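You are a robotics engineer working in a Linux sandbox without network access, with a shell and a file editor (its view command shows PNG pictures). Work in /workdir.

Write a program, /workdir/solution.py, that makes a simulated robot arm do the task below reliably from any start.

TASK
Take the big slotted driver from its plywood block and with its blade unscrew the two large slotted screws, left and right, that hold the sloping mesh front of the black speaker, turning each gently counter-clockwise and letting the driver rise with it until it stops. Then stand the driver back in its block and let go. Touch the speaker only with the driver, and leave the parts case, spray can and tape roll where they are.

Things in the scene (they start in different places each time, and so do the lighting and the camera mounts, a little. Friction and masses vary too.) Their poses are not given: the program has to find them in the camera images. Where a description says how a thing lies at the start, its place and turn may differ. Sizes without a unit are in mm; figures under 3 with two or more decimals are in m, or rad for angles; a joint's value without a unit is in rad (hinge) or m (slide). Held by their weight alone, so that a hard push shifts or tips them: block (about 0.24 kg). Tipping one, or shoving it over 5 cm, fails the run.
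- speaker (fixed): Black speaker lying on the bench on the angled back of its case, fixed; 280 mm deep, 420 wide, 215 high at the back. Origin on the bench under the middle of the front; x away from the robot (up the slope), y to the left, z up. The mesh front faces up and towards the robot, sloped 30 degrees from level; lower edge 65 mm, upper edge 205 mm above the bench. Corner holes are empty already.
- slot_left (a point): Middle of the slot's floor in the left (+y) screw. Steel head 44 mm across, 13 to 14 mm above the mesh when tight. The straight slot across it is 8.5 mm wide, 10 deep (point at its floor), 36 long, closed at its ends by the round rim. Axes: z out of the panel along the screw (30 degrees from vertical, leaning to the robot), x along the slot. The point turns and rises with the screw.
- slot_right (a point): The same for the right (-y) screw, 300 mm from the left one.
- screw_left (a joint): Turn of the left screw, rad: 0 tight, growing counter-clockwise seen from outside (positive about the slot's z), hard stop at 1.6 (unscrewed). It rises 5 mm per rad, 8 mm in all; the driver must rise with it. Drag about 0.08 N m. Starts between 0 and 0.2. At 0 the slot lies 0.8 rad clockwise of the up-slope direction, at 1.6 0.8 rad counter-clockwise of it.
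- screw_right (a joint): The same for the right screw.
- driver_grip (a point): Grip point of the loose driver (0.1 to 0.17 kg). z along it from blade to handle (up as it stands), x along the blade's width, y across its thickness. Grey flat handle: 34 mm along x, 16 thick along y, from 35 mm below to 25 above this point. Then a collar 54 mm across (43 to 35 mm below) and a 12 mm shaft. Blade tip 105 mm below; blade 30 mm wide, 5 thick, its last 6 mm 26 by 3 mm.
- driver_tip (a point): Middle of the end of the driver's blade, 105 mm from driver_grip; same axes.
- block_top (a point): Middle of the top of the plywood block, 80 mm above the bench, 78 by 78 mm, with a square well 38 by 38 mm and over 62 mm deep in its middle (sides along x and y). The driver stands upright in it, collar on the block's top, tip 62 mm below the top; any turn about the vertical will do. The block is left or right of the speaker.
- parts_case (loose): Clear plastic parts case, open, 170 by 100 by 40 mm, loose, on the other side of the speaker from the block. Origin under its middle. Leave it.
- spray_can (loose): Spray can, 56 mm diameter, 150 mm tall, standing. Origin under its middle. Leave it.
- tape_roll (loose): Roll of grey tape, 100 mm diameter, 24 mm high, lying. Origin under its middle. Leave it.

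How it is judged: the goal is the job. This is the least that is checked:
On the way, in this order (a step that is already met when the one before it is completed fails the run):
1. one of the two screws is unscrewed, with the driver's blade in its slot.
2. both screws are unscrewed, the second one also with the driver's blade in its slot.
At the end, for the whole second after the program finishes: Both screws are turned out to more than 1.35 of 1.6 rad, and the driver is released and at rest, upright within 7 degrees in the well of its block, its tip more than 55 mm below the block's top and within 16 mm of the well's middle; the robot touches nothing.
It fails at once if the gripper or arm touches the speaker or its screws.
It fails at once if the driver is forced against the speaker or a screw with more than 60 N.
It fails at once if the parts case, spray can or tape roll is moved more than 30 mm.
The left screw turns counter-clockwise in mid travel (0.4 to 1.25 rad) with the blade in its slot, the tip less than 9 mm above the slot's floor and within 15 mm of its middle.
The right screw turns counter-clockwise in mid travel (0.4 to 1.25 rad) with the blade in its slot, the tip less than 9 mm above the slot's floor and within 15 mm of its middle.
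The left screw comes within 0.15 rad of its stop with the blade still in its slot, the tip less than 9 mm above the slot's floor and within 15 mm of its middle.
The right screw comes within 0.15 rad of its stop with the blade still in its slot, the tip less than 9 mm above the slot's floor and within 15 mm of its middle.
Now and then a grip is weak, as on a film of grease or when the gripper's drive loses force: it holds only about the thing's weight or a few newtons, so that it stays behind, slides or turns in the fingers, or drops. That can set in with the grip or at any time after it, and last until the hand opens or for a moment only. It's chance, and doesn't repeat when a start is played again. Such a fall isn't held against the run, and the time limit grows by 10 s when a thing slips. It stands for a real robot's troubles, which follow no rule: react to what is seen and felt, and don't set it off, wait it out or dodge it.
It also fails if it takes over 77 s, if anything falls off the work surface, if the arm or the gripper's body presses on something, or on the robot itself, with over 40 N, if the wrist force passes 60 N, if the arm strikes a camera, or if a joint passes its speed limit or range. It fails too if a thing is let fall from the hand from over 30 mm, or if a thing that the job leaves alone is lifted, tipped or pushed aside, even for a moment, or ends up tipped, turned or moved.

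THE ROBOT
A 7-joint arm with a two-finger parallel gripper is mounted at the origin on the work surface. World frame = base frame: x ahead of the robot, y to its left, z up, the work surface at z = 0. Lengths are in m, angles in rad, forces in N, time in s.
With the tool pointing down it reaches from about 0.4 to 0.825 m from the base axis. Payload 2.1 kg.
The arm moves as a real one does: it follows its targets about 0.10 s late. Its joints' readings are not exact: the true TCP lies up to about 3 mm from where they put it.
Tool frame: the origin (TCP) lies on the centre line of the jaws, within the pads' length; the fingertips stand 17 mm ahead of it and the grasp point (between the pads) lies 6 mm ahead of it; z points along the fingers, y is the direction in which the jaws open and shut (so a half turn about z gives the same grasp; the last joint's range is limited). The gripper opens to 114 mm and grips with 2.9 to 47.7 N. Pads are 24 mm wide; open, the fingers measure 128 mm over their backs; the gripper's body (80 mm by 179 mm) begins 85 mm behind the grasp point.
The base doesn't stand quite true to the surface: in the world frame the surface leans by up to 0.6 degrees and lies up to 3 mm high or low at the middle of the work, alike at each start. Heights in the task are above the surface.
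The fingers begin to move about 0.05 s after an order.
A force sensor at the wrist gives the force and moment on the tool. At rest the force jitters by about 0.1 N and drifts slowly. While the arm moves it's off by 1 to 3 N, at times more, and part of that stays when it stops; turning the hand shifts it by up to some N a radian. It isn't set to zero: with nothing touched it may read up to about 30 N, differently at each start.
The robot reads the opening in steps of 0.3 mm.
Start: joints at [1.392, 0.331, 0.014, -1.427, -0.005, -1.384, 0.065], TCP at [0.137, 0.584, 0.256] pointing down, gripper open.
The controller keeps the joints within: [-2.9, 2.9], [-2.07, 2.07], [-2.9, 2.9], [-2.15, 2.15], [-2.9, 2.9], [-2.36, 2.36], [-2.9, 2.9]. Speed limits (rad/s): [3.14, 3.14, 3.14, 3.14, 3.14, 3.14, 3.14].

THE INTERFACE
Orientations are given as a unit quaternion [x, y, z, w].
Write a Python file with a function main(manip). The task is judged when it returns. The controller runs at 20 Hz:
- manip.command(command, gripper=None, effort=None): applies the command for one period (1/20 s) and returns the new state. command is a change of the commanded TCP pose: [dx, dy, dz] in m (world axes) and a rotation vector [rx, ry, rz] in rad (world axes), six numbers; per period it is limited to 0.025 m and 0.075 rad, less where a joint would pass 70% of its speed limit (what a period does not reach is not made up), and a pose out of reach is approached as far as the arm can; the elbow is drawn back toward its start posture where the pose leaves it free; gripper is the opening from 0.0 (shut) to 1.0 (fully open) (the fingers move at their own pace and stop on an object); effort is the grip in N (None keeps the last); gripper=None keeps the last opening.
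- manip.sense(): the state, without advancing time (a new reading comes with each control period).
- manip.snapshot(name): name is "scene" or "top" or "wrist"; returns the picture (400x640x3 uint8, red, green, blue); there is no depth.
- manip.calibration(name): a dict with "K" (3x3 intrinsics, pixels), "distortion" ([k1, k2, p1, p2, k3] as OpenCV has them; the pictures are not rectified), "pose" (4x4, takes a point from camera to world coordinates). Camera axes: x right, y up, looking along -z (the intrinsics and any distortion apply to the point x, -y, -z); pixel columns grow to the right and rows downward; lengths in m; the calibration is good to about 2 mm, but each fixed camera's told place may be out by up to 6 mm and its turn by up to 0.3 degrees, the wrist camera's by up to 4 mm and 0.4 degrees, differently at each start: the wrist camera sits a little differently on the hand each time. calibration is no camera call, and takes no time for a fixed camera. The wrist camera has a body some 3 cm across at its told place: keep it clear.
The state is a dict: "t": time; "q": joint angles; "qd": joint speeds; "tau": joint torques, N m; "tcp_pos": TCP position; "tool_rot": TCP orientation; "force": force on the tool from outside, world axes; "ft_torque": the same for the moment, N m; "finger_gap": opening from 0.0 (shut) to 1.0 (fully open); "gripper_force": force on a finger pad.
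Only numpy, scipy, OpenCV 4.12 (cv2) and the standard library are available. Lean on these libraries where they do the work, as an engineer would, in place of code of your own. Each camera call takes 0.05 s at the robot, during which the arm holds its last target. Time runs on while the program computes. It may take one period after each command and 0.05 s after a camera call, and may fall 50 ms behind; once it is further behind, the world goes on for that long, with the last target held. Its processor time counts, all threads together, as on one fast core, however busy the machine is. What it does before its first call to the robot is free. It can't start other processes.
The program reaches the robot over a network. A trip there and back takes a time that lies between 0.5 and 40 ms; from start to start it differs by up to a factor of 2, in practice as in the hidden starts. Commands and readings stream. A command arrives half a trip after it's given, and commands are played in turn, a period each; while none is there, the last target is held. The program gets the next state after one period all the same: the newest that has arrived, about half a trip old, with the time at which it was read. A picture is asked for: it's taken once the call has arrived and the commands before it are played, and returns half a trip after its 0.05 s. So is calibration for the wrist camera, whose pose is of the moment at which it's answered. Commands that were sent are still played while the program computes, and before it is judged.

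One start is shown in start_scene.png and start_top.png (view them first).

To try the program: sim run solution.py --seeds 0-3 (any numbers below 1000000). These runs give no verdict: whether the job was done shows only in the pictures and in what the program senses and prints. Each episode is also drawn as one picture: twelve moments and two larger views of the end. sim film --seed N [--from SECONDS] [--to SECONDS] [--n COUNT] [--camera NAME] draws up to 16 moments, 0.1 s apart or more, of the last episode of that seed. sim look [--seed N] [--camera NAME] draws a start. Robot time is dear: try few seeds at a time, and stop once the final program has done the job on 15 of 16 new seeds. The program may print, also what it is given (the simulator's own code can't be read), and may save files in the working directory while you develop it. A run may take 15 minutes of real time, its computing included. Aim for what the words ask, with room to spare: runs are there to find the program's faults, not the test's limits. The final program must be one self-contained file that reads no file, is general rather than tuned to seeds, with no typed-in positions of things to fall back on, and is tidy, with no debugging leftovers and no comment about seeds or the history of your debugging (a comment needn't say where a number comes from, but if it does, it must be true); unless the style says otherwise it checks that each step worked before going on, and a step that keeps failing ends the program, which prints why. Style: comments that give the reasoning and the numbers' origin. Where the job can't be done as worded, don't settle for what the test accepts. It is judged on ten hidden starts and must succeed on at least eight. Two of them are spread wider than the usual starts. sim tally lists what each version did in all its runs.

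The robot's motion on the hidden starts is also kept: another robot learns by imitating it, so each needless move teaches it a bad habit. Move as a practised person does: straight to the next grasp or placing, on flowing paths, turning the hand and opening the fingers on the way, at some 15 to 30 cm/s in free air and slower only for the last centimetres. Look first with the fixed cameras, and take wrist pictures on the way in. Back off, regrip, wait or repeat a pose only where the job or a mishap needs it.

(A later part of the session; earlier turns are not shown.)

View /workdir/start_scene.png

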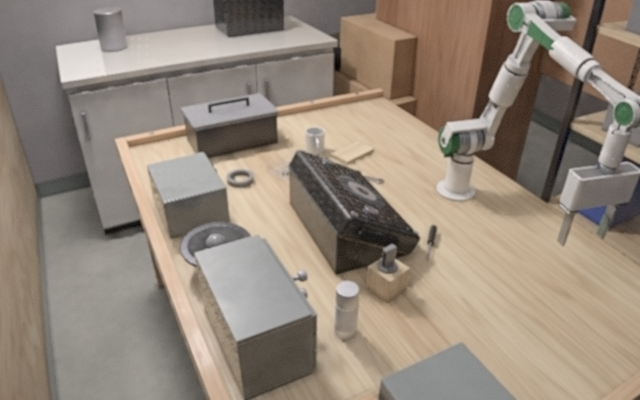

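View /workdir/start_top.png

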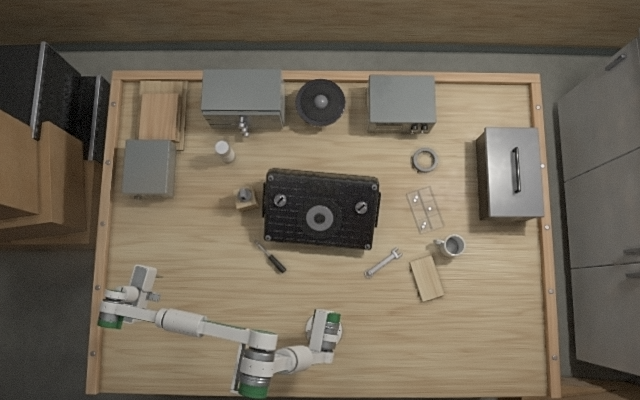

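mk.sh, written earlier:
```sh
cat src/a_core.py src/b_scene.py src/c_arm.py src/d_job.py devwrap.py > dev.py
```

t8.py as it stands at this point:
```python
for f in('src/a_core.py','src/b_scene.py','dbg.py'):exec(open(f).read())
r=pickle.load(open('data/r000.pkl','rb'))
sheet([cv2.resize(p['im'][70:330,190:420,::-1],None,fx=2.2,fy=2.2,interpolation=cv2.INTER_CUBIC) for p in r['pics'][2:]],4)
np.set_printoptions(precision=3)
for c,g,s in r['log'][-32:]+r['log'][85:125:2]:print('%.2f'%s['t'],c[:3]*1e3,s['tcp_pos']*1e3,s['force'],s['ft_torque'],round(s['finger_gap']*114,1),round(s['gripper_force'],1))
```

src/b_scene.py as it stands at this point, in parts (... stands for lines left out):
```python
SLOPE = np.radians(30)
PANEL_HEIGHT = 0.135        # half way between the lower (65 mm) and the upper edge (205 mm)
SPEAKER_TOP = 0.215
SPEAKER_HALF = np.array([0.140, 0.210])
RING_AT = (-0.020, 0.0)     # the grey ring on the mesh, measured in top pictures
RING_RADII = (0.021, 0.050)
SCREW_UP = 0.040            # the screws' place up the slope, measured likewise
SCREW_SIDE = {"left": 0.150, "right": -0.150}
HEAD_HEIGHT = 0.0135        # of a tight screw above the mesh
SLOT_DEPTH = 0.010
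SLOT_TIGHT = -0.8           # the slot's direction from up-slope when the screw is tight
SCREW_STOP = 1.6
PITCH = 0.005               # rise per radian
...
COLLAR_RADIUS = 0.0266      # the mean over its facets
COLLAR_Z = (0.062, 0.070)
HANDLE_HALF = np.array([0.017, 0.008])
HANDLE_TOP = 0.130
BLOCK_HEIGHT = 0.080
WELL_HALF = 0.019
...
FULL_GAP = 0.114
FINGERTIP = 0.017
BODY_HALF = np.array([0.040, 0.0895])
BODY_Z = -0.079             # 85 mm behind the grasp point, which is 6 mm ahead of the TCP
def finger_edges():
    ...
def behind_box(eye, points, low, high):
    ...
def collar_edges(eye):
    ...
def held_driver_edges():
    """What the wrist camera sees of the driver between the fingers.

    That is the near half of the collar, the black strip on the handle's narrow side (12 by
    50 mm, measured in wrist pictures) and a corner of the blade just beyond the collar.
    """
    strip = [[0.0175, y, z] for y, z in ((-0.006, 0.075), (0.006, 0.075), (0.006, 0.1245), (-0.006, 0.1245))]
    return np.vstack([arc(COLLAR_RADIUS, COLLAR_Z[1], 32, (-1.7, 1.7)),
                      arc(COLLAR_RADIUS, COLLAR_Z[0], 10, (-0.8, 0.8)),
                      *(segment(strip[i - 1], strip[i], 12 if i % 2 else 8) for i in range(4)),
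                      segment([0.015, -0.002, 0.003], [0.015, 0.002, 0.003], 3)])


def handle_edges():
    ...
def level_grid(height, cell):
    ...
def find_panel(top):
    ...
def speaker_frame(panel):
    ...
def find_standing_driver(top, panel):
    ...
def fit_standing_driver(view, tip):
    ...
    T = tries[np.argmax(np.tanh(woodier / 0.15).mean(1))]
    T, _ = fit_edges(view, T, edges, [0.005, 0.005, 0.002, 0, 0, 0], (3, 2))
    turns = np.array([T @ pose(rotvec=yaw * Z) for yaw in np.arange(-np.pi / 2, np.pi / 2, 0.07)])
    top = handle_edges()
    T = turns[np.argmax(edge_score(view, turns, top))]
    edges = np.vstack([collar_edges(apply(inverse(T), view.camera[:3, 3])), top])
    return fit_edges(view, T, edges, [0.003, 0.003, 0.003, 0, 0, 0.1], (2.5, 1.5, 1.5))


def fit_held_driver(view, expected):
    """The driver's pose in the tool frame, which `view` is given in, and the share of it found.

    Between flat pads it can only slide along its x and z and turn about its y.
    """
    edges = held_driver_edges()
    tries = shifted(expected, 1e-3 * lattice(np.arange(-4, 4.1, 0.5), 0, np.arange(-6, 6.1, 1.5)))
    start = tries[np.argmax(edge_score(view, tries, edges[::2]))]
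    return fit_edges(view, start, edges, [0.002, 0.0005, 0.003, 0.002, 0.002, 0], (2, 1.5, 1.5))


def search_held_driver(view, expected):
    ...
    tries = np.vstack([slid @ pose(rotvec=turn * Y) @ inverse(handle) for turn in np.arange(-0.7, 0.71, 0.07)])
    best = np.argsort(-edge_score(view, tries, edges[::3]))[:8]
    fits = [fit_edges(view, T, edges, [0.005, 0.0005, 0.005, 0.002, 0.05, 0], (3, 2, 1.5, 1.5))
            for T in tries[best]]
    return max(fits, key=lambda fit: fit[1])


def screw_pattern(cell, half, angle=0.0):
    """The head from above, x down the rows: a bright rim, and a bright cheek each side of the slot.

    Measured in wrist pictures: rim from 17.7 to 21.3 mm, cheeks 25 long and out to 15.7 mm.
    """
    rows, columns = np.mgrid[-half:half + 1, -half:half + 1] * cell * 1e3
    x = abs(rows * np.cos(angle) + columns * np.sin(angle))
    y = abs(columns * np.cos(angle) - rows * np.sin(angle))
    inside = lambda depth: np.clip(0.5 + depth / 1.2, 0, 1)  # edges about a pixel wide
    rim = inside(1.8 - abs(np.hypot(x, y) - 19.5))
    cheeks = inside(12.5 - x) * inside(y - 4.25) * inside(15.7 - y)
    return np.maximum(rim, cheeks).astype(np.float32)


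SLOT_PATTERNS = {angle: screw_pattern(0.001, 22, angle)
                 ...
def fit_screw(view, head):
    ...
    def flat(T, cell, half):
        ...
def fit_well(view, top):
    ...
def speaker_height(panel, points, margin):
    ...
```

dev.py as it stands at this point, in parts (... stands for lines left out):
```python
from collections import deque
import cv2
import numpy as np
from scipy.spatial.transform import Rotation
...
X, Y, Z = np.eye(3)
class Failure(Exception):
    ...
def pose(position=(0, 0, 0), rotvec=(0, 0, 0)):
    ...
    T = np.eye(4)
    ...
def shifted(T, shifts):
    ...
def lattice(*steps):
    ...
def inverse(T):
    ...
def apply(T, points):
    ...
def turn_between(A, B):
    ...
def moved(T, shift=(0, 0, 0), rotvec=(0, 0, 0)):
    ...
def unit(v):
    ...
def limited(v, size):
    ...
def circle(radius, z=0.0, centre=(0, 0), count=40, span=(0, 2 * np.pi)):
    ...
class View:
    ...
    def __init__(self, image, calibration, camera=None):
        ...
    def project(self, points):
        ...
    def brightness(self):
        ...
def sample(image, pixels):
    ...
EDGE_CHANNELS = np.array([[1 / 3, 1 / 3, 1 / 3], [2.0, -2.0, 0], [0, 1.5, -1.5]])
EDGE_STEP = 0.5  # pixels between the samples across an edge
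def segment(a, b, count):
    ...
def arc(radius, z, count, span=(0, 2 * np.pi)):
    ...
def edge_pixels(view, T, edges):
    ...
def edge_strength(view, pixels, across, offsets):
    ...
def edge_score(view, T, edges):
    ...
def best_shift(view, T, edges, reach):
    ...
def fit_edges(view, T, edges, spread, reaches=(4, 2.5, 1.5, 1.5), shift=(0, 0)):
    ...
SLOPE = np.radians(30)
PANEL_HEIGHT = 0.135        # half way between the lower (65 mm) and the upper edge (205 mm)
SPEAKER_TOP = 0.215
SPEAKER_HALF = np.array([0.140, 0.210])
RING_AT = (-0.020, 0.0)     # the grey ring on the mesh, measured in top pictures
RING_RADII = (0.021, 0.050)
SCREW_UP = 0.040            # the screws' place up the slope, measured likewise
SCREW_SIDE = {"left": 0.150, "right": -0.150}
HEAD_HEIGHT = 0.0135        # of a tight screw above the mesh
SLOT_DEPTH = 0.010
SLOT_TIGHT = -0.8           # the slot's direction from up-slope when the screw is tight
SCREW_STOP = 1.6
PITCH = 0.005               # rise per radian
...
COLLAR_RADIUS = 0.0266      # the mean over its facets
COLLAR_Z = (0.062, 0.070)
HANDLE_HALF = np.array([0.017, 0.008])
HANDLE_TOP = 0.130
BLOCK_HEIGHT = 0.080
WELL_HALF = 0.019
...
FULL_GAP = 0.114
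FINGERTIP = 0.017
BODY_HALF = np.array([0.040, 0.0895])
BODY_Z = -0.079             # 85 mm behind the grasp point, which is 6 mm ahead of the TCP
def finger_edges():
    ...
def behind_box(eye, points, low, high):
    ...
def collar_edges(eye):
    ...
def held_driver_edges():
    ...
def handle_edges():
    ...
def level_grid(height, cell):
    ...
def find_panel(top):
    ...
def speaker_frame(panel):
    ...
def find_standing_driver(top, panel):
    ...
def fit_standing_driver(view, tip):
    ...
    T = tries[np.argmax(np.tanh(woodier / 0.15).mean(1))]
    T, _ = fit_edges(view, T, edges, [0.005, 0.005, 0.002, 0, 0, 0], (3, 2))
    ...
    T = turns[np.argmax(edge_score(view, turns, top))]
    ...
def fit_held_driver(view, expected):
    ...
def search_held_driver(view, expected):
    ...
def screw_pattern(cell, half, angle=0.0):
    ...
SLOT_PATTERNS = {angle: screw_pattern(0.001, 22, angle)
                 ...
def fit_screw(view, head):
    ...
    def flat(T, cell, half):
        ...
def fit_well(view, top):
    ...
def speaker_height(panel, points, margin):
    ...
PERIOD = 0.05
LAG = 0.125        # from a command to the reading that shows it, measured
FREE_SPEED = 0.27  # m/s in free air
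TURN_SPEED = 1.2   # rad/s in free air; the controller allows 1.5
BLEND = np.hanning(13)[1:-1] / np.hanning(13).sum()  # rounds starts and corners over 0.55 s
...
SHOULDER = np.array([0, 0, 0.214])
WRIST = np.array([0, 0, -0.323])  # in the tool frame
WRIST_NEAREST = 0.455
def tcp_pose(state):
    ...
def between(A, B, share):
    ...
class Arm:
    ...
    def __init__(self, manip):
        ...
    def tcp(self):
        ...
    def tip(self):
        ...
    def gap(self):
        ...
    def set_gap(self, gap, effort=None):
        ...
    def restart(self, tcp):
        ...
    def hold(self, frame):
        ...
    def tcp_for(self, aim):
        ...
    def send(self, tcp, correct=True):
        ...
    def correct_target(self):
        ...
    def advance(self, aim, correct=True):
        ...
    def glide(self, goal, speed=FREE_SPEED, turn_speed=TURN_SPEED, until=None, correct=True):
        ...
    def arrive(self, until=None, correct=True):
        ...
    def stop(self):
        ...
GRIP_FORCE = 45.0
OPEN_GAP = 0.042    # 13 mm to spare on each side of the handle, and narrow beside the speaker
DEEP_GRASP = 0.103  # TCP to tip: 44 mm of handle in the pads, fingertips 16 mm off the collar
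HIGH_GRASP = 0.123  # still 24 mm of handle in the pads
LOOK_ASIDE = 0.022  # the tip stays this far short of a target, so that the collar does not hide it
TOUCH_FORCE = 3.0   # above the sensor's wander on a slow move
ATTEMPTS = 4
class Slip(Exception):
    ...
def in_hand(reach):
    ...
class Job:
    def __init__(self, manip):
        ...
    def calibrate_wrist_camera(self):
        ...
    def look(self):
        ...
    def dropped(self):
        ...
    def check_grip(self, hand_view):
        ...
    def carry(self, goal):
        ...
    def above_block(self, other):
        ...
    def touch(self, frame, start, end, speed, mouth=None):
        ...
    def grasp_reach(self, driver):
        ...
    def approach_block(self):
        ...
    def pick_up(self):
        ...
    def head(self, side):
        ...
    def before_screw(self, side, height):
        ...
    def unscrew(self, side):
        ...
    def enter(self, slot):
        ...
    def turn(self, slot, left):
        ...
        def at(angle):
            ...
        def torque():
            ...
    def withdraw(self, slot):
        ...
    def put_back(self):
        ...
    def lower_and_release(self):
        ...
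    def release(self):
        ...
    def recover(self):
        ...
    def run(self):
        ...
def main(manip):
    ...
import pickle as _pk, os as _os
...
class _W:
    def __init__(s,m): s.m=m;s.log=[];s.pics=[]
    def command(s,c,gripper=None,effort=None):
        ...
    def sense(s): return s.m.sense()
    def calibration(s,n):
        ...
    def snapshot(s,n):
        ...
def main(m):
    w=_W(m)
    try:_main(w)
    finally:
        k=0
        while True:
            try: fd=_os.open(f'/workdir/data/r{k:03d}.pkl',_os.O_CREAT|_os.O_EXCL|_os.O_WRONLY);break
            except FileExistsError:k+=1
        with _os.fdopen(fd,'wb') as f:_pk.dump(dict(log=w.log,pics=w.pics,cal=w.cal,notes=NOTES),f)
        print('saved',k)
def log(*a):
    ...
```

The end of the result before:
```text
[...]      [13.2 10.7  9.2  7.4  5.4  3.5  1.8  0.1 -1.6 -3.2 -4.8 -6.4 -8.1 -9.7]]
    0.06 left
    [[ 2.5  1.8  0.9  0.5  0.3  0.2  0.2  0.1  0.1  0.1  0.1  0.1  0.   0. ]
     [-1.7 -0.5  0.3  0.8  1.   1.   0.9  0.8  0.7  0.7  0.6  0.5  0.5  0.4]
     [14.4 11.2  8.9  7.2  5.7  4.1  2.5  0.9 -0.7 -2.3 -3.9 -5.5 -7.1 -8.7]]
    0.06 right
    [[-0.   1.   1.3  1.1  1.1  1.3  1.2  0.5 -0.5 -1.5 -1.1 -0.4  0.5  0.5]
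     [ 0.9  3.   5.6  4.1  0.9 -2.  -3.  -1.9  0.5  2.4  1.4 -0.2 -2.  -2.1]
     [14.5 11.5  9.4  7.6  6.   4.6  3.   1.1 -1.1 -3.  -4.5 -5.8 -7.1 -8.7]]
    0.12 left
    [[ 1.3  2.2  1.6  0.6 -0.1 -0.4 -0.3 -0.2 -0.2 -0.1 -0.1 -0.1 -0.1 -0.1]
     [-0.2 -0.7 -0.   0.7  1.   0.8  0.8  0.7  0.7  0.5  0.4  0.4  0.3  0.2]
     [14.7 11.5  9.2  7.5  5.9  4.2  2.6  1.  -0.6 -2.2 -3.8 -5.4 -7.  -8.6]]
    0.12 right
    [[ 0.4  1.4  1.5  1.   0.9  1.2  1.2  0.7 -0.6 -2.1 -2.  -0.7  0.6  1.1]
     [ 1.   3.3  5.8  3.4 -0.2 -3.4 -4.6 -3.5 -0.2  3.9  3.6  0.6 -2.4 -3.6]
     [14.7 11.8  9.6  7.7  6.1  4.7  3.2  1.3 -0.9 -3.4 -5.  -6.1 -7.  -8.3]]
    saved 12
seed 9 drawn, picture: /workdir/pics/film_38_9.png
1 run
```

```bash
cd /workdir; python3 - <<'E'
exec(open('dev.py').read());exec(open('dbg.py').read())
r=pickle.load(open('data/r012.pkl','rb'));np.set_printoptions(precision=2,linewidth=200)
L=[n[1] for n in r['notes'] if n[0]=='look'];print(L)
for t0 in (L[1],L[3]):
  for c,g,s in r['log']:
    if t0-.3<s['t']<t0+2.6:print('%.2f'%s['t'],s['q'],np.round(s['qd']*100,0),s['tau'],c[:3]*1e3)
  print()
E
```

```text
[3.9167, 9.35, 14.7833, 20.2167, 25.6417, 31.075]
9.07 [ 0.26 -0.12 -0.47 -1.84  0.12 -0.91  0.28] [-33.  16.  -6.  10.  31.  -3.  14.] [-0.7  -2.3   0.66 12.97  0.19  0.44  0.04] [ 1.26 -2.92 -2.17]
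9.12 [ 0.24 -0.11 -0.47 -1.84  0.13 -0.91  0.29] [-29.  15.  -1.   6.  25.  -1.   7.] [-0.64 -2.66  0.6  12.99  0.25  0.75  0.08] [ 1.64 -1.44 -2.83]
9.17 [ 0.23 -0.1  -0.47 -1.84  0.15 -0.91  0.29] [-24.  15.   1.   2.  28.   7.   2.] [-0.86 -3.07  2.23 13.11  0.22  1.02  0.04] [ 1.88 -0.46 -3.27]
9.22 [ 0.22 -0.1  -0.47 -1.84  0.16 -0.9   0.29] [-20.  15.   7.  -0.  15.  10.  -3.] [-0.74 -3.17  2.37 12.53  0.29  1.02 -0.07] [ 2.01  0.03 -3.48]
9.27 [ 0.21 -0.09 -0.47 -1.84  0.16 -0.9   0.29] [-17.  14.  11.   0.  16.  15.  -8.] [-0.84 -3.65  2.17 10.59  0.19  1.02  0.01] [ 2.04  0.16 -3.54]
9.40 [ 0.19 -0.07 -0.45 -1.84  0.18 -0.88  0.28] [-3.  4.  5. -2.  4.  4. -1.] [-1.48 -5.3   1.23  9.15  0.2   1.02 -0.01] [ 2.06  0.15 -3.52]
9.45 [ 0.19 -0.07 -0.45 -1.84  0.18 -0.88  0.27] [-8.  6.  7. -3.  7. 11. -7.] [-1.36 -2.17  1.49  8.28  0.15  1.04 -0.04] [ 2.12  0.09 -3.43]
9.50 [ 0.19 -0.07 -0.44 -1.84  0.19 -0.87  0.27] [-13.  11.  10.  -6.  10.  13.  -9.] [-1.33 -3.18  1.51  8.35  0.16  1.06 -0.05] [ 2.25 -0.03 -3.24]
9.55 [ 0.18 -0.06 -0.44 -1.85  0.19 -0.86  0.26] [-14.  13.  11.  -6.  12.  14. -11.] [-1.36 -3.94  1.42  8.73  0.22  1.11 -0.06] [ 2.44 -0.2  -2.96]
9.60 [ 0.17 -0.05 -0.43 -1.85  0.2  -0.86  0.26] [-15.  14.  11.  -4.  13.  14. -12.] [-1.4  -4.42  1.37  8.85  0.12  0.99 -0.05] [ 2.68 -0.42 -2.61]
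9.65 [ 0.16 -0.05 -0.43 -1.85  0.2  -0.85  0.25] [-16.  15.  11.  -2.  13.  13. -13.] [-1.36 -4.62  1.27  8.87  0.2   1.04 -0.07] [ 2.94 -0.65 -2.24]
9.70 [ 0.15 -0.04 -0.42 -1.85  0.21 -0.84  0.25] [-17.  16.  11.   0.  14.  12. -13.] [-1.39 -4.76  1.08  9.46  0.27  0.95 -0.06] [ 3.18 -0.87 -1.9 ]
9.75 [ 0.15 -0.03 -0.42 -1.85  0.22 -0.84  0.24] [-17.  17.  10.  -0.  15.   8. -14.] [-1.34 -4.75  1.07 11.66  0.12  1.02 -0.09] [ 3.38 -1.05 -1.62]
9.80 [ 0.14 -0.02 -0.41 -1.85  0.23 -0.84  0.23] [-18.  18.  10.   2.  15.   5. -15.] [-1.33 -5.4   1.01 13.77  0.21  1.08 -0.06] [ 3.48 -1.15 -1.44]
9.85 [ 0.13 -0.01 -0.41 -1.85  0.23 -0.83  0.23] [-18.  18.  10.   8.  15.   7. -15.] [-1.26 -5.85  1.   13.71  0.09  1.13 -0.11] [ 3.44 -1.15 -1.37]
9.90 [ 0.12 -0.   -0.4  -1.84  0.24 -0.83  0.22] [-18.  18.  10.  11.  15.   5. -14.] [-1.29 -6.04  0.89 13.29  0.2   1.04 -0.11] [ 3.24 -1.06 -1.39]
9.95 [ 0.11  0.01 -0.4  -1.84  0.25 -0.83  0.21] [-19.  18.  11.  11.  14.   5. -14.] [-1.29 -6.26  0.84 13.06  0.24  0.98 -0.05] [ 2.93 -0.89 -1.46]
10.00 [ 0.1   0.01 -0.39 -1.83  0.25 -0.82  0.2 ] [-16.  17.   9.  11.  13.   5. -12.] [-1.17 -6.49  0.78 13.02  0.12  1.06 -0.03] [ 2.54 -0.69 -1.55]
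10.05 [ 0.09  0.02 -0.38 -1.83  0.26 -0.82  0.2 ] [-16.  14.  11.   7.  11.   5. -11.] [-1.17 -6.89  0.86 13.    0.2   0.98  0.02] [ 2.12 -0.47 -1.64]
10.10 [ 0.08  0.03 -0.38 -1.82  0.27 -0.82  0.19] [-15.  12.  12.   5.   9.   6.  -9.] [-1.08 -7.11  0.8  12.9   0.26  1.02  0.01] [ 1.72 -0.26 -1.71]
10.15 [ 0.08  0.03 -0.37 -1.82  0.27 -0.82  0.19] [-14.  10.  13.   3.   8.   6.  -7.] [-1.07 -7.35  0.84 12.9   0.19  0.98 -0.07] [ 1.37 -0.1  -1.71]
10.20 [ 0.07  0.04 -0.37 -1.82  0.27 -0.81  0.19] [-13.   8.  15.   1.   6.   7.  -6.] [-1.16 -7.57  0.92 12.89  0.24  0.96 -0.14] [ 1.09  0.01 -1.63]
10.25 [ 0.06  0.04 -0.36 -1.82  0.28 -0.81  0.18] [-8.  7. 12.  0.  8.  6. -6.] [-1.37 -7.77  0.44 12.39  0.28  1.12 -0.07] [ 0.88  0.05 -1.47]
10.30 [ 0.06  0.05 -0.35 -1.82  0.28 -0.81  0.18] [-8.  5. 10. -0.  4.  7. -3.] [-1.38 -7.61  0.56 11.46  0.16  1.01 -0.11] [ 0.73  0.06 -1.28]
10.35 [ 0.06  0.05 -0.35 -1.82  0.28 -0.8   0.18] [-11.   4.  10.  -0.   2.   6.  -3.] [-1.88 -7.65  0.09 10.32  0.1   1.03 -0.11] [ 0.62  0.05 -1.07]
10.40 [ 0.05  0.05 -0.34 -1.82  0.28 -0.8   0.18] [-12.   3.   9.  -0.   2.   6.  -2.] [-1.3  -7.73  0.57  9.1   0.15  1.04 -0.09] [ 0.51  0.04 -0.89]
10.45 [ 0.04  0.05 -0.34 -1.82  0.28 -0.8   0.18] [-12.   2.   9.  -1.   1.   6.  -1.] [-1.29 -7.58  0.53  8.26  0.23  1.02 -0.01] [ 0.44  0.04 -0.77]
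10.50 [ 0.04  0.05 -0.33 -1.82  0.28 -0.8   0.18] [-13.   2.   9.  -3.   1.   4.  -1.] [-1.25 -7.64  0.55  8.42  0.23  0.98 -0.04] [ 0.4   0.03 -0.7 ]
10.55 [ 0.03  0.05 -0.33 -1.82  0.28 -0.79  0.18] [-13.   1.   9.  -3.   1.   3.  -1.] [-1.24 -7.71  0.63  8.53  0.23  0.99 -0.02] [ 0.39  0.03 -0.68]
10.60 [ 0.03  0.05 -0.33 -1.83  0.28 -0.79  0.18] [-10.   1.   9.  -3.  -2.   2.  -1.] [-0.98 -7.7   0.86  8.57  0.31  0.98  0.01] [ 0.39  0.03 -0.69]
10.65 [ 0.02  0.05 -0.32 -1.83  0.28 -0.79  0.18] [-9.  1. 10. -3.  2.  3. -0.] [-0.99 -7.71  0.88  8.55  0.15  1.04 -0.02] [ 0.4   0.03 -0.69]
10.70 [ 0.02  0.05 -0.32 -1.83  0.28 -0.79  0.18] [-9.  1. 10. -3.  7.  3. -1.] [-1.19 -7.86  0.53  8.52  0.32  1.08  0.01] [ 0.4   0.03 -0.69]
10.75 [ 0.01  0.05 -0.31 -1.83  0.28 -0.79  0.18] [-9.  1.  9. -3.  1.  3.  2.] [-1.4  -7.69  0.52  8.57  0.17  0.96 -0.04] [ 0.4   0.03 -0.69]
10.80 [ 0.01  0.05 -0.31 -1.83  0.28 -0.79  0.17] [-9.  1.  9. -2.  0.  3. -1.] [-1.23 -7.83  0.65  8.5   0.2   1.01 -0.05] [ 0.4   0.03 -0.69]
10.85 [ 0.    0.06 -0.3  -1.83  0.28 -0.78  0.17] [-8.  1.  9. -2.  0.  3. -1.] [-1.22 -7.85  0.57  8.48  0.18  0.94 -0.08] [ 0.4   0.03 -0.69]
10.90 [ 0.    0.06 -0.3  -1.83  0.28 -0.78  0.17] [-8.  1.  9. -2.  0.  3. -1.] [-1.3  -7.82  0.64  8.44  0.18  0.98 -0.02] [ 0.4   0.03 -0.69]
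10.95 [-0.    0.06 -0.29 -1.83  0.28 -0.78  0.17] [-8.  1.  9. -2.  0.  3. -1.] [-1.26 -7.87  0.65  8.44  0.2   1.   -0.08] [ 0.4   0.03 -0.69]
11.00 [-0.01  0.06 -0.29 -1.84  0.29 -0.78  0.17] [-8.  1.  9. -2.  0.  3. -1.] [-1.23 -7.9   0.58  8.38  0.28  1.01 -0.02] [ 0.4   0.03 -0.69]
11.05 [-0.01  0.06 -0.28 -1.84  0.29 -0.78  0.17] [-8.  1.  8. -2.  0.  3. -1.] [-1.31 -7.84  0.63  8.51  0.23  1.07 -0.04] [ 0.4   0.03 -0.69]
11.10 [-0.02  0.06 -0.28 -1.84  0.29 -0.78  0.17] [-8.  1.  8. -2.  1.  3. -1.] [-1.31 -7.86  0.65  8.41  0.2   1.03 -0.09] [ 0.4   0.03 -0.69]
11.15 [-0.02  0.06 -0.28 -1.84  0.29 -0.78  0.17] [-8.  1.  8. -2.  0.  3. -1.] [-1.27 -7.97  0.66  8.48  0.21  1.12 -0.03] [ 0.4   0.03 -0.69]
11.20 [-0.02  0.06 -0.27 -1.84  0.29 -0.77  0.17] [-7.  1.  8. -2.  0.  3. -1.] [-1.19 -8.08  0.62  8.49  0.26  1.02 -0.11] [ 0.4   0.03 -0.69]
11.25 [-0.03  0.06 -0.27 -1.84  0.29 -0.77  0.17] [-7.  1.  8. -2.  1.  3. -1.] [-1.27 -8.09  0.64  8.47  0.24  0.98 -0.04] [ 0.4   0.03 -0.69]
11.30 [-0.03  0.06 -0.26 -1.84  0.29 -0.77  0.17] [-7.  1.  8. -2.  0.  3. -1.] [-1.25 -8.2   0.64  8.4   0.22  0.96 -0.13] [ 0.4   0.03 -0.69]
11.35 [-0.03  0.06 -0.26 -1.84  0.29 -0.77  0.17] [-7.  2.  7. -2.  0.  3. -1.] [-1.33 -8.14  0.66  8.36  0.24  0.95 -0.  ] [ 0.4   0.03 -0.69]
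11.40 [-0.04  0.06 -0.26 -1.84  0.29 -0.77  0.17] [-7.  1.  7. -2.  0.  3. -1.] [-1.15 -8.1   0.68  8.45  0.2   1.04  0.02] [ 0.4   0.03 -0.69]
11.45 [-0.04  0.06 -0.25 -1.84  0.29 -0.77  0.17] [-7.  1.  7. -1.  1.  3. -1.] [-1.18 -8.07  0.61  8.5   0.24  1.05  0.06] [ 0.4   0.03 -0.69]
11.50 [-0.04  0.06 -0.25 -1.84  0.29 -0.76  0.17] [-7.  2.  7. -1.  0.  3. -1.] [-1.31 -8.12  0.64  8.5   0.15  1.07 -0.09] [ 0.4   0.03 -0.69]
11.55 [-0.05  0.07 -0.25 -1.84  0.29 -0.76  0.17] [-7.  1.  7. -2.  1.  3. -1.] [-1.18 -8.17  0.59  8.33  0.2   0.98 -0.05] [ 0.4   0.03 -0.69]
11.60 [-0.05  0.07 -0.24 -1.85  0.29 -0.76  0.17] [-6.  2.  7. -2.  0.  3. -1.] [-1.21 -8.29  0.6   8.46  0.23  1.02 -0.01] [ 0.4   0.03 -0.69]
11.65 [-0.05  0.07 -0.24 -1.85  0.29 -0.76  0.17] [-6.  2.  7. -2.  0.  3. -1.] [-1.27 -8.29  0.59  8.42  0.22  1.01 -0.03] [ 0.4   0.03 -0.69]
11.70 [-0.06  0.07 -0.24 -1.85  0.29 -0.76  0.17] [-6.  2.  7. -1.  1.  3. -1.] [-1.25 -8.32  0.55  8.41  0.17  1.05  0.  ] [ 0.38  0.03 -0.67]
11.75 [-0.06  0.07 -0.23 -1.85  0.29 -0.76  0.17] [-6.  2.  7. -1.  0.  3. -1.] [-1.15 -8.38  0.62  8.32  0.24  0.97 -0.06] [ 0.33  0.03 -0.57]
11.80 [-0.06  0.07 -0.23 -1.85  0.29 -0.76  0.17] [-6.  1.  7. -1.  0.  3. -4.] [-1.25 -8.44  0.64  8.44  0.11  0.98 -0.05] [ 0.22  0.02 -0.38]
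11.85 [-0.07  0.07 -0.23 -1.85  0.29 -0.75  0.16] [ -6.   1.   7.  -1.  -0.   2. -11.] [-1.24 -8.63  0.6   8.38  0.18  1.   -0.01] [ 0.06  0.   -0.1 ]
11.90 [-0.07  0.07 -0.22 -1.85  0.29 -0.75  0.16] [ -7.  -0.   7.  -1.   0.   1. -21.] [-1.19 -8.75  0.58  8.43  0.01  1.06 -0.01] [-0.15 -0.01  0.26]

19.93 [ 0.11 -0.13 -0.34 -1.86  0.14 -0.91  0.26] [-26.  15.  -9.  11.  24.  -3.  18.] [-0.59 -2.82  0.66 12.96  0.26  0.42  0.1 ] [ 1.32 -2.88 -2.2 ]
19.98 [ 0.1  -0.12 -0.34 -1.85  0.15 -0.91  0.26] [-22.  15.  -3.   6.  14.  -0.  11.] [-0.72 -3.18  0.45 12.87  0.21  0.69  0.13] [ 1.7  -1.36 -2.87]
20.03 [ 0.09 -0.11 -0.34 -1.85  0.16 -0.91  0.27] [-18.  14.  -0.   1.  26.   8.   9.] [-0.63 -3.54  1.28 13.02  0.33  1.07  0.11] [ 1.96 -0.33 -3.31]
20.08 [ 0.08 -0.11 -0.34 -1.85  0.17 -0.91  0.27] [-14.  14.   3.  -0.  23.  11.  -1.] [-0.79 -4.05  2.28 11.69  0.26  1.17  0.07] [ 2.12  0.21 -3.52]
20.13 [ 0.07 -0.1  -0.34 -1.85  0.18 -0.9   0.27] [-11.  13.   8.   0.  15.  16.  -4.] [-0.98 -4.01  1.93  9.26  0.22  1.06 -0.08] [ 2.12  0.31 -3.56]
20.27 [ 0.06 -0.09 -0.33 -1.85  0.19 -0.88  0.26] [-2.  4.  4. -3.  2.  5. -2.] [-1.3  -5.74  1.24  9.27  0.14  1.14 -0.02] [ 2.01  0.26 -3.55]
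20.32 [ 0.06 -0.09 -0.33 -1.86  0.19 -0.88  0.26] [-5.  6.  5. -3.  5. 12. -4.] [-1.32 -2.72  1.57  8.22  0.2   1.03 -0.02] [ 2.07  0.09 -3.59]
20.37 [ 0.06 -0.08 -0.33 -1.86  0.19 -0.87  0.26] [-7. 10.  7. -6.  7. 13. -7.] [-1.26 -3.52  1.56  8.35  0.25  0.98 -0.06] [ 2.13 -0.05 -3.33]
20.42 [ 0.05 -0.08 -0.32 -1.86  0.2  -0.87  0.26] [-8. 12.  7. -7.  8. 15. -8.] [-1.28 -4.35  1.4   8.79  0.19  1.09 -0.02] [ 2.32 -0.22 -3.03]
20.47 [ 0.05 -0.07 -0.32 -1.87  0.2  -0.86  0.25] [-9. 13.  7. -5.  9. 15. -9.] [-1.37 -4.67  1.29  8.89  0.2   1.15 -0.03] [ 2.6  -0.44 -2.66]
20.52 [ 0.04 -0.06 -0.32 -1.87  0.21 -0.85  0.25] [ -9.  14.   6.  -2.  10.  13. -10.] [-1.26 -4.89  1.19  8.93  0.18  1.16 -0.04] [ 2.89 -0.69 -2.28]
20.57 [ 0.04 -0.05 -0.31 -1.87  0.21 -0.85  0.24] [-10.  15.   6.   0.  10.  13. -10.] [-1.39 -4.99  1.28  9.3   0.18  1.04 -0.14] [ 3.15 -0.91 -1.92]
20.62 [ 0.04 -0.05 -0.31 -1.87  0.22 -0.84  0.24] [-10.  17.   6.  -0.  11.   9. -11.] [-1.38 -4.95  1.17 11.6   0.11  1.05  0.03] [ 3.36 -1.09 -1.63]
20.67 [ 0.03 -0.04 -0.31 -1.87  0.22 -0.84  0.23] [-11.  18.   6.   2.  12.   6. -12.] [-1.36 -5.46  1.14 13.81  0.1   1.14 -0.04] [ 3.49 -1.2  -1.4 ]
20.72 [ 0.02 -0.03 -0.3  -1.86  0.23 -0.83  0.22] [-12.  18.   6.   8.  12.   7. -12.] [-1.23 -5.98  1.1  13.81  0.2   1.09 -0.04] [ 3.51 -1.22 -1.21]
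20.77 [ 0.02 -0.02 -0.3  -1.86  0.24 -0.83  0.22] [-12.  18.   6.  12.  12.   6. -12.] [-1.22 -6.14  0.97 13.26  0.16  1.04 -0.07] [ 3.33 -1.12 -1.17]
20.82 [ 0.01 -0.01 -0.3  -1.85  0.24 -0.83  0.21] [-13.  17.   7.  12.  11.   5. -11.] [-1.29 -6.41  0.93 13.05  0.17  0.95 -0.1 ] [ 2.99 -0.93 -1.28]
20.87 [ 0.01 -0.   -0.29 -1.85  0.25 -0.82  0.21] [-12.  16.   7.  11.  10.   5. -10.] [-1.14 -6.68  0.97 13.01  0.26  0.93 -0.06] [ 2.58 -0.72 -1.41]
20.92 [-0.    0.   -0.29 -1.84  0.25 -0.82  0.2 ] [-12.  14.   8.   9.   9.   5.  -9.] [-1.23 -6.96  1.   12.86  0.2   1.   -0.08] [ 2.15 -0.48 -1.55]
20.97 [-0.01  0.01 -0.29 -1.84  0.26 -0.82  0.2 ] [-11.  12.   8.   6.   8.   5.  -7.] [-1.24 -7.22  0.83 12.85  0.24  0.91 -0.03] [ 1.74 -0.27 -1.65]
21.02 [-0.01  0.02 -0.28 -1.84  0.26 -0.82  0.2 ] [-10.  10.   8.   3.   6.   6.  -6.] [-1.2  -7.33  0.76 12.85  0.13  0.93 -0.07] [ 1.39 -0.11 -1.67]
21.07 [-0.02  0.02 -0.28 -1.84  0.26 -0.81  0.19] [-9.  9.  8.  1.  5.  7. -5.] [-1.21 -7.44  0.83 12.96  0.24  0.95  0.06] [ 1.1  -0.01 -1.61]
21.12 [-0.02  0.03 -0.27 -1.84  0.26 -0.81  0.19] [-8.  7.  9. -0.  4.  6. -4.] [-1.19 -7.61  0.87 12.85  0.18  0.95  0.01] [ 0.89  0.04 -1.47]
21.17 [-0.02  0.03 -0.27 -1.84  0.27 -0.81  0.19] [-8.  5.  9.  0.  3.  7. -3.] [-1.25 -7.74  0.85 11.95  0.2   0.99 -0.04] [ 0.73  0.04 -1.28]
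21.22 [-0.03  0.03 -0.26 -1.84  0.27 -0.8   0.19] [-8.  4. 10. -0.  3.  6. -2.] [-1.11 -7.69  0.79 11.04  0.18  1.   -0.11] [ 0.59  0.01 -1.09]
21.27 [-0.03  0.03 -0.26 -1.84  0.27 -0.8   0.19] [-7.  3. 11.  0.  2.  6. -2.] [-1.22 -7.65  0.82 10.05  0.21  0.97 -0.03] [ 0.44 -0.02 -0.94]
21.32 [-0.04  0.03 -0.25 -1.84  0.27 -0.8   0.19] [-2.  3.  6. -0.  3.  6. -0.] [-1.37 -8.05  0.49  8.9   0.2   0.92 -0.09] [ 0.32 -0.07 -0.84]
21.37 [-0.04  0.04 -0.25 -1.84  0.27 -0.8   0.18] [-3.  2.  6. -1.  1.  5. -2.] [-1.42 -7.52  0.64  8.27  0.2   0.96 -0.05] [ 0.22 -0.13 -0.8 ]
21.42 [-0.04  0.04 -0.25 -1.84  0.27 -0.79  0.18] [-8.  2.  5. -3. -0.  4. -2.] [-1.79 -7.78  0.24  8.4   0.29  0.98 -0.03] [ 0.19 -0.17 -0.81]
21.47 [-0.04  0.04 -0.25 -1.84  0.27 -0.79  0.18] [-9.  1.  5. -3.  2.  3. -2.] [-1.24 -7.61  0.8   8.49  0.31  1.04 -0.09] [ 0.21 -0.17 -0.81]
21.52 [-0.05  0.04 -0.24 -1.84  0.27 -0.79  0.18] [-9.  1.  5. -4.  2.  3. -2.] [-1.18 -7.67  0.7   8.44  0.24  1.06 -0.02] [ 0.27 -0.09 -0.79]
21.57 [-0.05  0.04 -0.24 -1.84  0.27 -0.79  0.18] [-10.   1.   5.  -3.   1.   3.  -2.] [-1.25 -7.64  0.68  8.46  0.16  1.09 -0.06] [ 0.32 -0.02 -0.76]
21.62 [-0.06  0.04 -0.24 -1.84  0.27 -0.79  0.18] [-7.  2.  3. -3. -0.  4. -2.] [-1.01 -7.93  0.92  8.44  0.16  1.01 -0.07] [ 0.35  0.05 -0.73]
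21.67 [-0.06  0.04 -0.24 -1.84  0.27 -0.79  0.18] [-6.  1.  4. -3.  1.  3. -1.] [-1.1  -7.63  0.86  8.52  0.26  0.98 -0.04] [ 0.39  0.12 -0.71]
21.72 [-0.06  0.04 -0.24 -1.85  0.27 -0.78  0.18] [-6.  2.  5. -2.  1.  3. -1.] [-1.02 -7.71  0.91  8.38  0.27  1.06 -0.01] [ 0.42  0.17 -0.7 ]
21.77 [-0.07  0.04 -0.23 -1.85  0.28 -0.78  0.18] [-5.  2.  6. -2.  1.  3. -0.] [-1.05 -7.77  0.95  8.53  0.24  0.98  0.03] [ 0.44  0.2  -0.69]
21.82 [-0.07  0.04 -0.23 -1.85  0.28 -0.78  0.18] [-5.  2.  8. -2.  1.  3.  0.] [-1.08 -7.82  0.88  8.46  0.2   1.   -0.08] [ 0.45  0.19 -0.68]
21.87 [-0.07  0.04 -0.23 -1.85  0.28 -0.78  0.18] [-5.  2.  8. -2.  0.  3. -0.] [-1.14 -7.86  0.82  8.46  0.23  1.04 -0.07] [ 0.44  0.16 -0.68]
21.92 [-0.07  0.04 -0.22 -1.85  0.28 -0.78  0.18] [-5.  2.  9. -2.  0.  3. -0.] [-1.18 -7.81  0.74  8.41  0.3   0.9   0.01] [ 0.43  0.11 -0.67]
21.97 [-0.08  0.05 -0.22 -1.85  0.28 -0.78  0.18] [-2.  2.  7. -1.  2.  4.  1.] [-1.36 -7.97  0.55  8.41  0.2   0.99  0.03] [ 0.42  0.05 -0.68]
22.02 [-0.08  0.05 -0.21 -1.85  0.28 -0.77  0.18] [-2.  2.  6. -1.  0.  3. -1.] [-1.37 -7.74  0.62  8.48  0.2   1.08 -0.06] [ 0.41 -0.02 -0.7 ]
22.07 [-0.08  0.05 -0.21 -1.85  0.28 -0.77  0.18] [-5.  2.  6. -1.  2.  3. -1.] [-1.74 -7.86  0.36  8.47  0.16  1.03  0.04] [ 0.4  -0.09 -0.7 ]
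22.12 [-0.08  0.05 -0.21 -1.85  0.28 -0.77  0.18] [-6.  2.  4. -1.  0.  3. -1.] [-1.43 -8.03  0.52  8.51  0.16  1.04 -0.04] [ 0.39 -0.13 -0.7 ]
22.17 [-0.08  0.05 -0.21 -1.85  0.28 -0.77  0.18] [-7.  2.  4. -1.  1.  3. -2.] [-1.22 -7.93  0.71  8.42  0.29  0.93 -0.1 ] [ 0.39 -0.11 -0.69]
22.22 [-0.09  0.05 -0.2  -1.85  0.28 -0.77  0.18] [-7.  2.  4. -1.  1.  3. -2.] [-1.23 -8.03  0.73  8.45  0.19  1.   -0.07] [ 0.4  -0.06 -0.68]
22.27 [-0.09  0.05 -0.2  -1.85  0.28 -0.77  0.18] [-7.  2.  5. -1.  1.  3. -1.] [-1.24 -8.1   0.78  8.44  0.14  1.   -0.03] [ 0.41 -0.01 -0.68]
22.32 [-0.09  0.05 -0.2  -1.85  0.28 -0.76  0.17] [-8.  2.  5. -1.  1.  3. -1.] [-1.31 -8.14  0.72  8.36  0.13  0.95 -0.06] [ 0.42  0.04 -0.68]
22.37 [-0.1   0.05 -0.2  -1.85  0.28 -0.76  0.17] [-5.  2.  3. -1.  1.  3. -1.] [-0.96 -8.15  0.93  8.42  0.2   0.97 -0.05] [ 0.43  0.09 -0.68]
22.42 [-0.1   0.05 -0.2  -1.86  0.28 -0.76  0.17] [-4.  2.  5. -1.  1.  3. -0.] [-1.08 -8.08  0.87  8.37  0.24  1.02 -0.01] [ 0.44  0.15 -0.67]
22.47 [-0.1   0.05 -0.19 -1.86  0.28 -0.76  0.17] [-4.  2.  6. -1.  0.  3. -0.] [-1.1  -8.12  0.82  8.4   0.13  0.9   0.  ] [ 0.44  0.16 -0.66]
22.52 [-0.1   0.06 -0.19 -1.86  0.28 -0.76  0.17] [-3.  2.  7. -1.  1.  3.  0.] [-1.07 -8.17  0.73  8.33  0.19  0.97 -0.02] [ 0.43  0.13 -0.66]
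22.57 [-0.1   0.06 -0.19 -1.86  0.28 -0.76  0.17] [-2.  2.  5. -1.  1.  3. -0.] [-1.42 -8.24  0.65  8.38  0.2   0.97  0.05] [ 0.4   0.09 -0.64]
22.62 [-0.11  0.06 -0.18 -1.86  0.28 -0.76  0.17] [-3.  2.  5. -1.  0.  3. -1.] [-1.33 -8.24  0.62  8.35  0.23  0.89  0.  ] [ 0.34  0.04 -0.56]
22.67 [-0.11  0.06 -0.18 -1.86  0.28 -0.75  0.17] [-4.  2.  4. -1.  0.  3. -4.] [-1.23 -8.35  0.62  8.43  0.2   1.   -0.01] [ 0.23  0.01 -0.38]
22.72 [-0.11  0.06 -0.18 -1.86  0.28 -0.75  0.17] [ -4.   1.   5.  -1.   0.   2. -11.] [-1.25 -8.45  0.63  8.42  0.17  0.91 -0.05] [ 0.07 -0.   -0.09]
22.77 [-0.11  0.06 -0.18 -1.86  0.28 -0.75  0.16] [ -5.   0.   5.  -1.  -0.   1. -22.] [-1.29 -8.68  0.69  8.4   0.14  1.1  -0.08] [-0.13 -0.02  0.26]
```

```bash
cd /workdir; python3 - <<'E'
s=open('src/b_scene.py').read()
a=s.index("def fit_held_driver");b=s.index("def screw_pattern")
s=s[:a]+'''def fit_held_driver(view, expected, slide=(0.005, 0.005, 0.005), turn=0.06):
    """The driver's pose in the tool frame, which `view` is given in, and the share of it found.

    Between flat pads it can only slide across and along, and turn about its y. It is sought
    within `slide` (across, out of the hand, into the hand) and `turn` of where it is expected.
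    """
    edges, strip = held_driver_edges(), pose([0.0175, 0, 0.100])
    # A slide along the camera's ray changes the picture little, so those steps can be long.
    ray = apply(inverse(expected @ strip), view.camera[:3, 3]) * [1, 0, 1]
    across, along = (np.arange(-slide[0], slide[0] + 1e-6, 0.0007)[:, None, None] * X,
                     np.arange(-slide[1], slide[2] + 1e-6, 0.005)[:, None] * ray / ray[2])
    slid = shifted(expected @ strip, (across + along).reshape(-1, 3))
    tries = np.vstack([slid @ pose(rotvec=a * Y) @ inverse(strip) for a in np.arange(-turn, turn + 1e-6, 0.015)])
    best = np.argsort(-edge_score(view, tries, edges[::3]))[:40]
    start = tries[best[np.argmax(edge_score(view, tries[best], edges))]]
    T, share = fit_edges(view, start @ strip, np.hstack([edges[:, :3] - strip[:3, 3], edges[:, 3:]]),
                         [0.002, 0.0005, 0.004, 0.002, 0.02, 0], (2, 1.5, 1.5))
    return T @ inverse(strip), share


'''+s[b:]
s=s.replace("segment(strip[i - 1], strip[i], 12 if i % 2 else 8)","segment(strip[i - 1], strip[i], 15 if i % 2 else 6)")
open('src/b_scene.py','w').write(s)
E
sh mk.sh; cat > t15.py <<'E'
import sys
exec(open('dev.py').read());exec(open('dbg.py').read())
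for k in map(int,sys.argv[1:]):
    r=pickle.load(open(f'data/r{k:03d}.pkl','rb'));L=[n for n in r['notes'] if n[0]=='look'];P=r['pics'][2:];print('run',k)
    for n,p in zip(L,P):
        if not .12<p['s1']['finger_gap']<.16:continue
        v=View(p['im'],r['cal']['wrist'],n[3]);t=time.time();T,q=fit_held_driver(v,in_hand(n[4][2,3]),(.008,.01,.01),.15);print('  %.1f'%n[1],T[:3,3]*1e3,'pitch %.3f share %.2f'%(T[0,2],q),'%.3f'%(time.time()-t))
E
python3 t15.py 1 2 3 4 6 7 8 9 10 11
```

```text
run 1
  6.6 [-0.14 -0.06 97.87] pitch 0.010 share 0.86 0.076
  7.2 [ -0.32  -0.08 100.21] pitch 0.004 share 0.85 0.061
  9.2 [ 0.39  0.19 96.57] pitch 0.011 share 0.86 0.069
  17.7 [ 0.65  0.16 97.26] pitch 0.007 share 0.79 0.076
  26.8 [ -0.31  -0.1  100.72] pitch 0.002 share 0.84 0.069
run 2
  6.3 [-1.62 -0.18 97.82] pitch 0.028 share 0.74 0.075
  6.8 [-1.38 -0.19 98.9 ] pitch 0.023 share 0.85 0.069
  8.8 [ 5.09 -0.15 94.52] pitch -0.046 share 0.77 0.072
  16.8 [-2.96 -0.1  98.02] pitch 0.037 share 0.72 0.082
  25.8 [ -0.89  -0.17 100.17] pitch 0.014 share 0.84 0.095
run 3
  6.3 [  0.91  -0.18 102.82] pitch -0.011 share 0.78 0.086
  6.9 [-1.15  0.03 97.75] pitch 0.024 share 0.76 0.085
  8.6 [ -0.42  -0.16 102.75] pitch -0.001 share 0.85 0.083
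  16.8 [ 3.03 -0.04 97.37] pitch -0.032 share 0.80 0.082
  25.3 [-1.   -0.06 95.76] pitch 0.032 share 0.74 0.088
run 4
  6.6 [ 0.77 -0.16 96.27] pitch 0.014 share 0.90 0.065
  7.1 [ 1.17 -0.01 94.29] pitch 0.018 share 0.77 0.064
  8.8 [ 1.37  0.08 93.99] pitch 0.017 share 0.70 0.059
  12.1 [ 1.36  0.08 94.06] pitch 0.016 share 0.69 0.065
  20.1 [ 0.82  0.01 99.64] pitch 0.000 share 0.62 0.064
  28.6 [ 1.02 -0.08 95.05] pitch 0.017 share 0.80 0.061
run 6
  4.7 [ -0.51  -0.18 118.54] pitch 0.015 share 0.74 0.088
  5.3 [ -1.71  -0.16 118.19] pitch 0.025 share 0.74 0.081
  7.3 [ -1.73  -0.14 117.9 ] pitch 0.025 share 0.83 0.081
  15.3 [  0.58  -0.07 119.11] pitch 0.004 share 0.77 0.080
  24.7 [  0.09  -0.18 119.18] pitch 0.008 share 0.77 0.064
run 7
  7.0 [ 1.72 -0.24 98.05] pitch 0.002 share 0.76 0.080
  7.5 [-0.1  -0.08 93.85] pitch 0.031 share 0.72 0.063
  10.3 [ -8.64  -0.29 101.56] pitch 0.077 share 0.86 0.061
  10.9 [ -8.76  -0.27 101.2 ] pitch 0.079 share 0.83 0.050
  13.5 [ -7.36  -0.18 100.47] pitch 0.074 share 0.69 0.049
  18.9 [-1.98 -0.24 97.41] pitch 0.032 share 0.75 0.052
  19.5 [-1.46 -0.07 94.14] pitch 0.040 share 0.72 0.053
  22.3 [-1.6   0.02 92.86] pitch 0.045 share 0.71 0.049
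  25.3 [-1.69 -0.02 93.17] pitch 0.045 share 0.67 0.057
  33.2 [ 0.36 -0.17 99.67] pitch 0.006 share 0.78 0.049
  36.3 [ 0.23 -0.12 99.36] pitch 0.008 share 0.80 0.060
  45.7 [-0.13 -0.27 99.68] pitch 0.010 share 0.67 0.052
run 8
  4.2 [ -2.3    0.01 103.54] pitch 0.009 share 0.75 0.065
  4.7 [ -3.65  -0.14 104.78] pitch 0.015 share 0.71 0.062
  6.3 [ -1.97  -0.07 104.7 ] pitch 0.002 share 0.85 0.054
  14.7 [ -1.98  -0.11 104.48] pitch 0.003 share 0.82 0.059
  23.5 [ -1.66   0.04 102.93] pitch 0.007 share 0.77 0.057
run 9
  6.6 [ 1.39 -0.12 99.17] pitch -0.003 share 0.80 0.084
  7.1 [ 1.35 -0.21 99.37] pitch -0.003 share 0.83 0.083
  8.9 [ 0.35  0.22 91.87] pitch 0.031 share 0.77 0.079
  12.4 [-8.37 -0.09 95.86] pitch 0.089 share 0.79 0.082
  13.0 [-9.82  0.05 95.64] pitch 0.107 share 0.82 0.083
  14.6 [-8.51 -0.3  96.97] pitch 0.087 share 0.86 0.083
  20.0 [ 0.47 -0.02 98.42] pitch 0.010 share 0.75 0.081
  20.5 [ 2.75  0.01 98.02] pitch -0.009 share 0.67 0.064
  22.3 [ -3.95  -0.1  100.23] pitch 0.042 share 0.83 0.060
  25.6 [ -8.94  -0.05 100.36] pitch 0.083 share 0.82 0.084
  26.2 [ -8.91  -0.07 100.33] pitch 0.082 share 0.82 0.074
  27.7 [-8.27  0.07 98.4 ] pitch 0.085 share 0.77 0.070
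  33.0 [ 0.6   0.03 99.34] pitch 0.004 share 0.82 0.088
  33.5 [  0.32  -0.15 101.77] pitch -0.002 share 0.78 0.082
  35.3 [-0.45  0.19 95.2 ] pitch 0.026 share 0.74 0.085
  38.7 [-0.4   0.23 94.97] pitch 0.027 share 0.78 0.083
  47.3 [ -2.02   0.03 101.19] pitch 0.016 share 0.71 0.087
  56.4 [ 0.76  0.02 96.91] pitch 0.013 share 0.78 0.077
run 10
  6.9 [-1.74 -0.13 96.28] pitch 0.038 share 0.72 0.088
  7.4 [-2.04 -0.2  97.56] pitch 0.036 share 0.82 0.087
  10.0 [-3.1  -0.1  96.95] pitch 0.045 share 0.74 0.082
  13.4 [-3.03 -0.09 96.77] pitch 0.046 share 0.70 0.082
  21.4 [-0.58 -0.09 98.68] pitch 0.020 share 0.75 0.081
  22.0 [-3.21 -0.15 97.32] pitch 0.045 share 0.68 0.076
  25.4 [-1.76  0.01 95.47] pitch 0.041 share 0.78 0.060
  26.0 [-1.71 -0.05 95.4 ] pitch 0.041 share 0.80 0.083
  26.9 [-1.82 -0.05 95.74] pitch 0.041 share 0.82 0.084
  32.2 [-2.    0.   96.83] pitch 0.046 share 0.76 0.063
  32.8 [-2.35 -0.09 97.93] pitch 0.045 share 0.77 0.075
  33.4 [-2.23 -0.06 97.36] pitch 0.046 share 0.69 0.072
  47.5 [-2.03 -0.03 95.77] pitch 0.042 share 0.80 0.068
  48.0 [-2.51 -0.09 96.58] pitch 0.043 share 0.76 0.061
  48.7 [-2.41 -0.09 96.61] pitch 0.042 share 0.76 0.067
  53.4 [-3.43  0.1  97.11] pitch 0.051 share 0.74 0.076
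  53.9 [ -4.17  -0.08 101.42] pitch 0.041 share 0.79 0.073
  57.6 [ -4.83  -0.04 101.59] pitch 0.045 share 0.72 0.083
  61.0 [ -4.82  -0.01 101.53] pitch 0.045 share 0.70 0.081
  64.8 [ -4.84  -0.04 101.67] pitch 0.045 share 0.68 0.078
  68.3 [ -4.86  -0.05 101.72] pitch 0.045 share 0.69 0.077
run 11
  4.1 [ -5.45  -0.12 103.21] pitch 0.027 share 0.70 0.089
  4.7 [-3.73 -0.07 93.79] pitch 0.048 share 0.76 0.091
  5.3 [-3.69 -0.08 94.03] pitch 0.047 share 0.72 0.093
  10.2 [ -1.83  -0.11 103.62] pitch 0.006 share 0.74 0.087
  10.7 [ -3.08  -0.09 104.82] pitch 0.011 share 0.83 0.070
  12.6 [ -1.53  -0.17 105.06] pitch -0.001 share 0.78 0.076
  20.8 [ -1.53  -0.14 104.71] pitch -0.000 share 0.83 0.090
  24.0 [ -1.49  -0.14 104.57] pitch 0.000 share 0.84 0.091
  32.9 [ -1.39  -0.19 104.37] pitch -0.000 share 0.69 0.079
```

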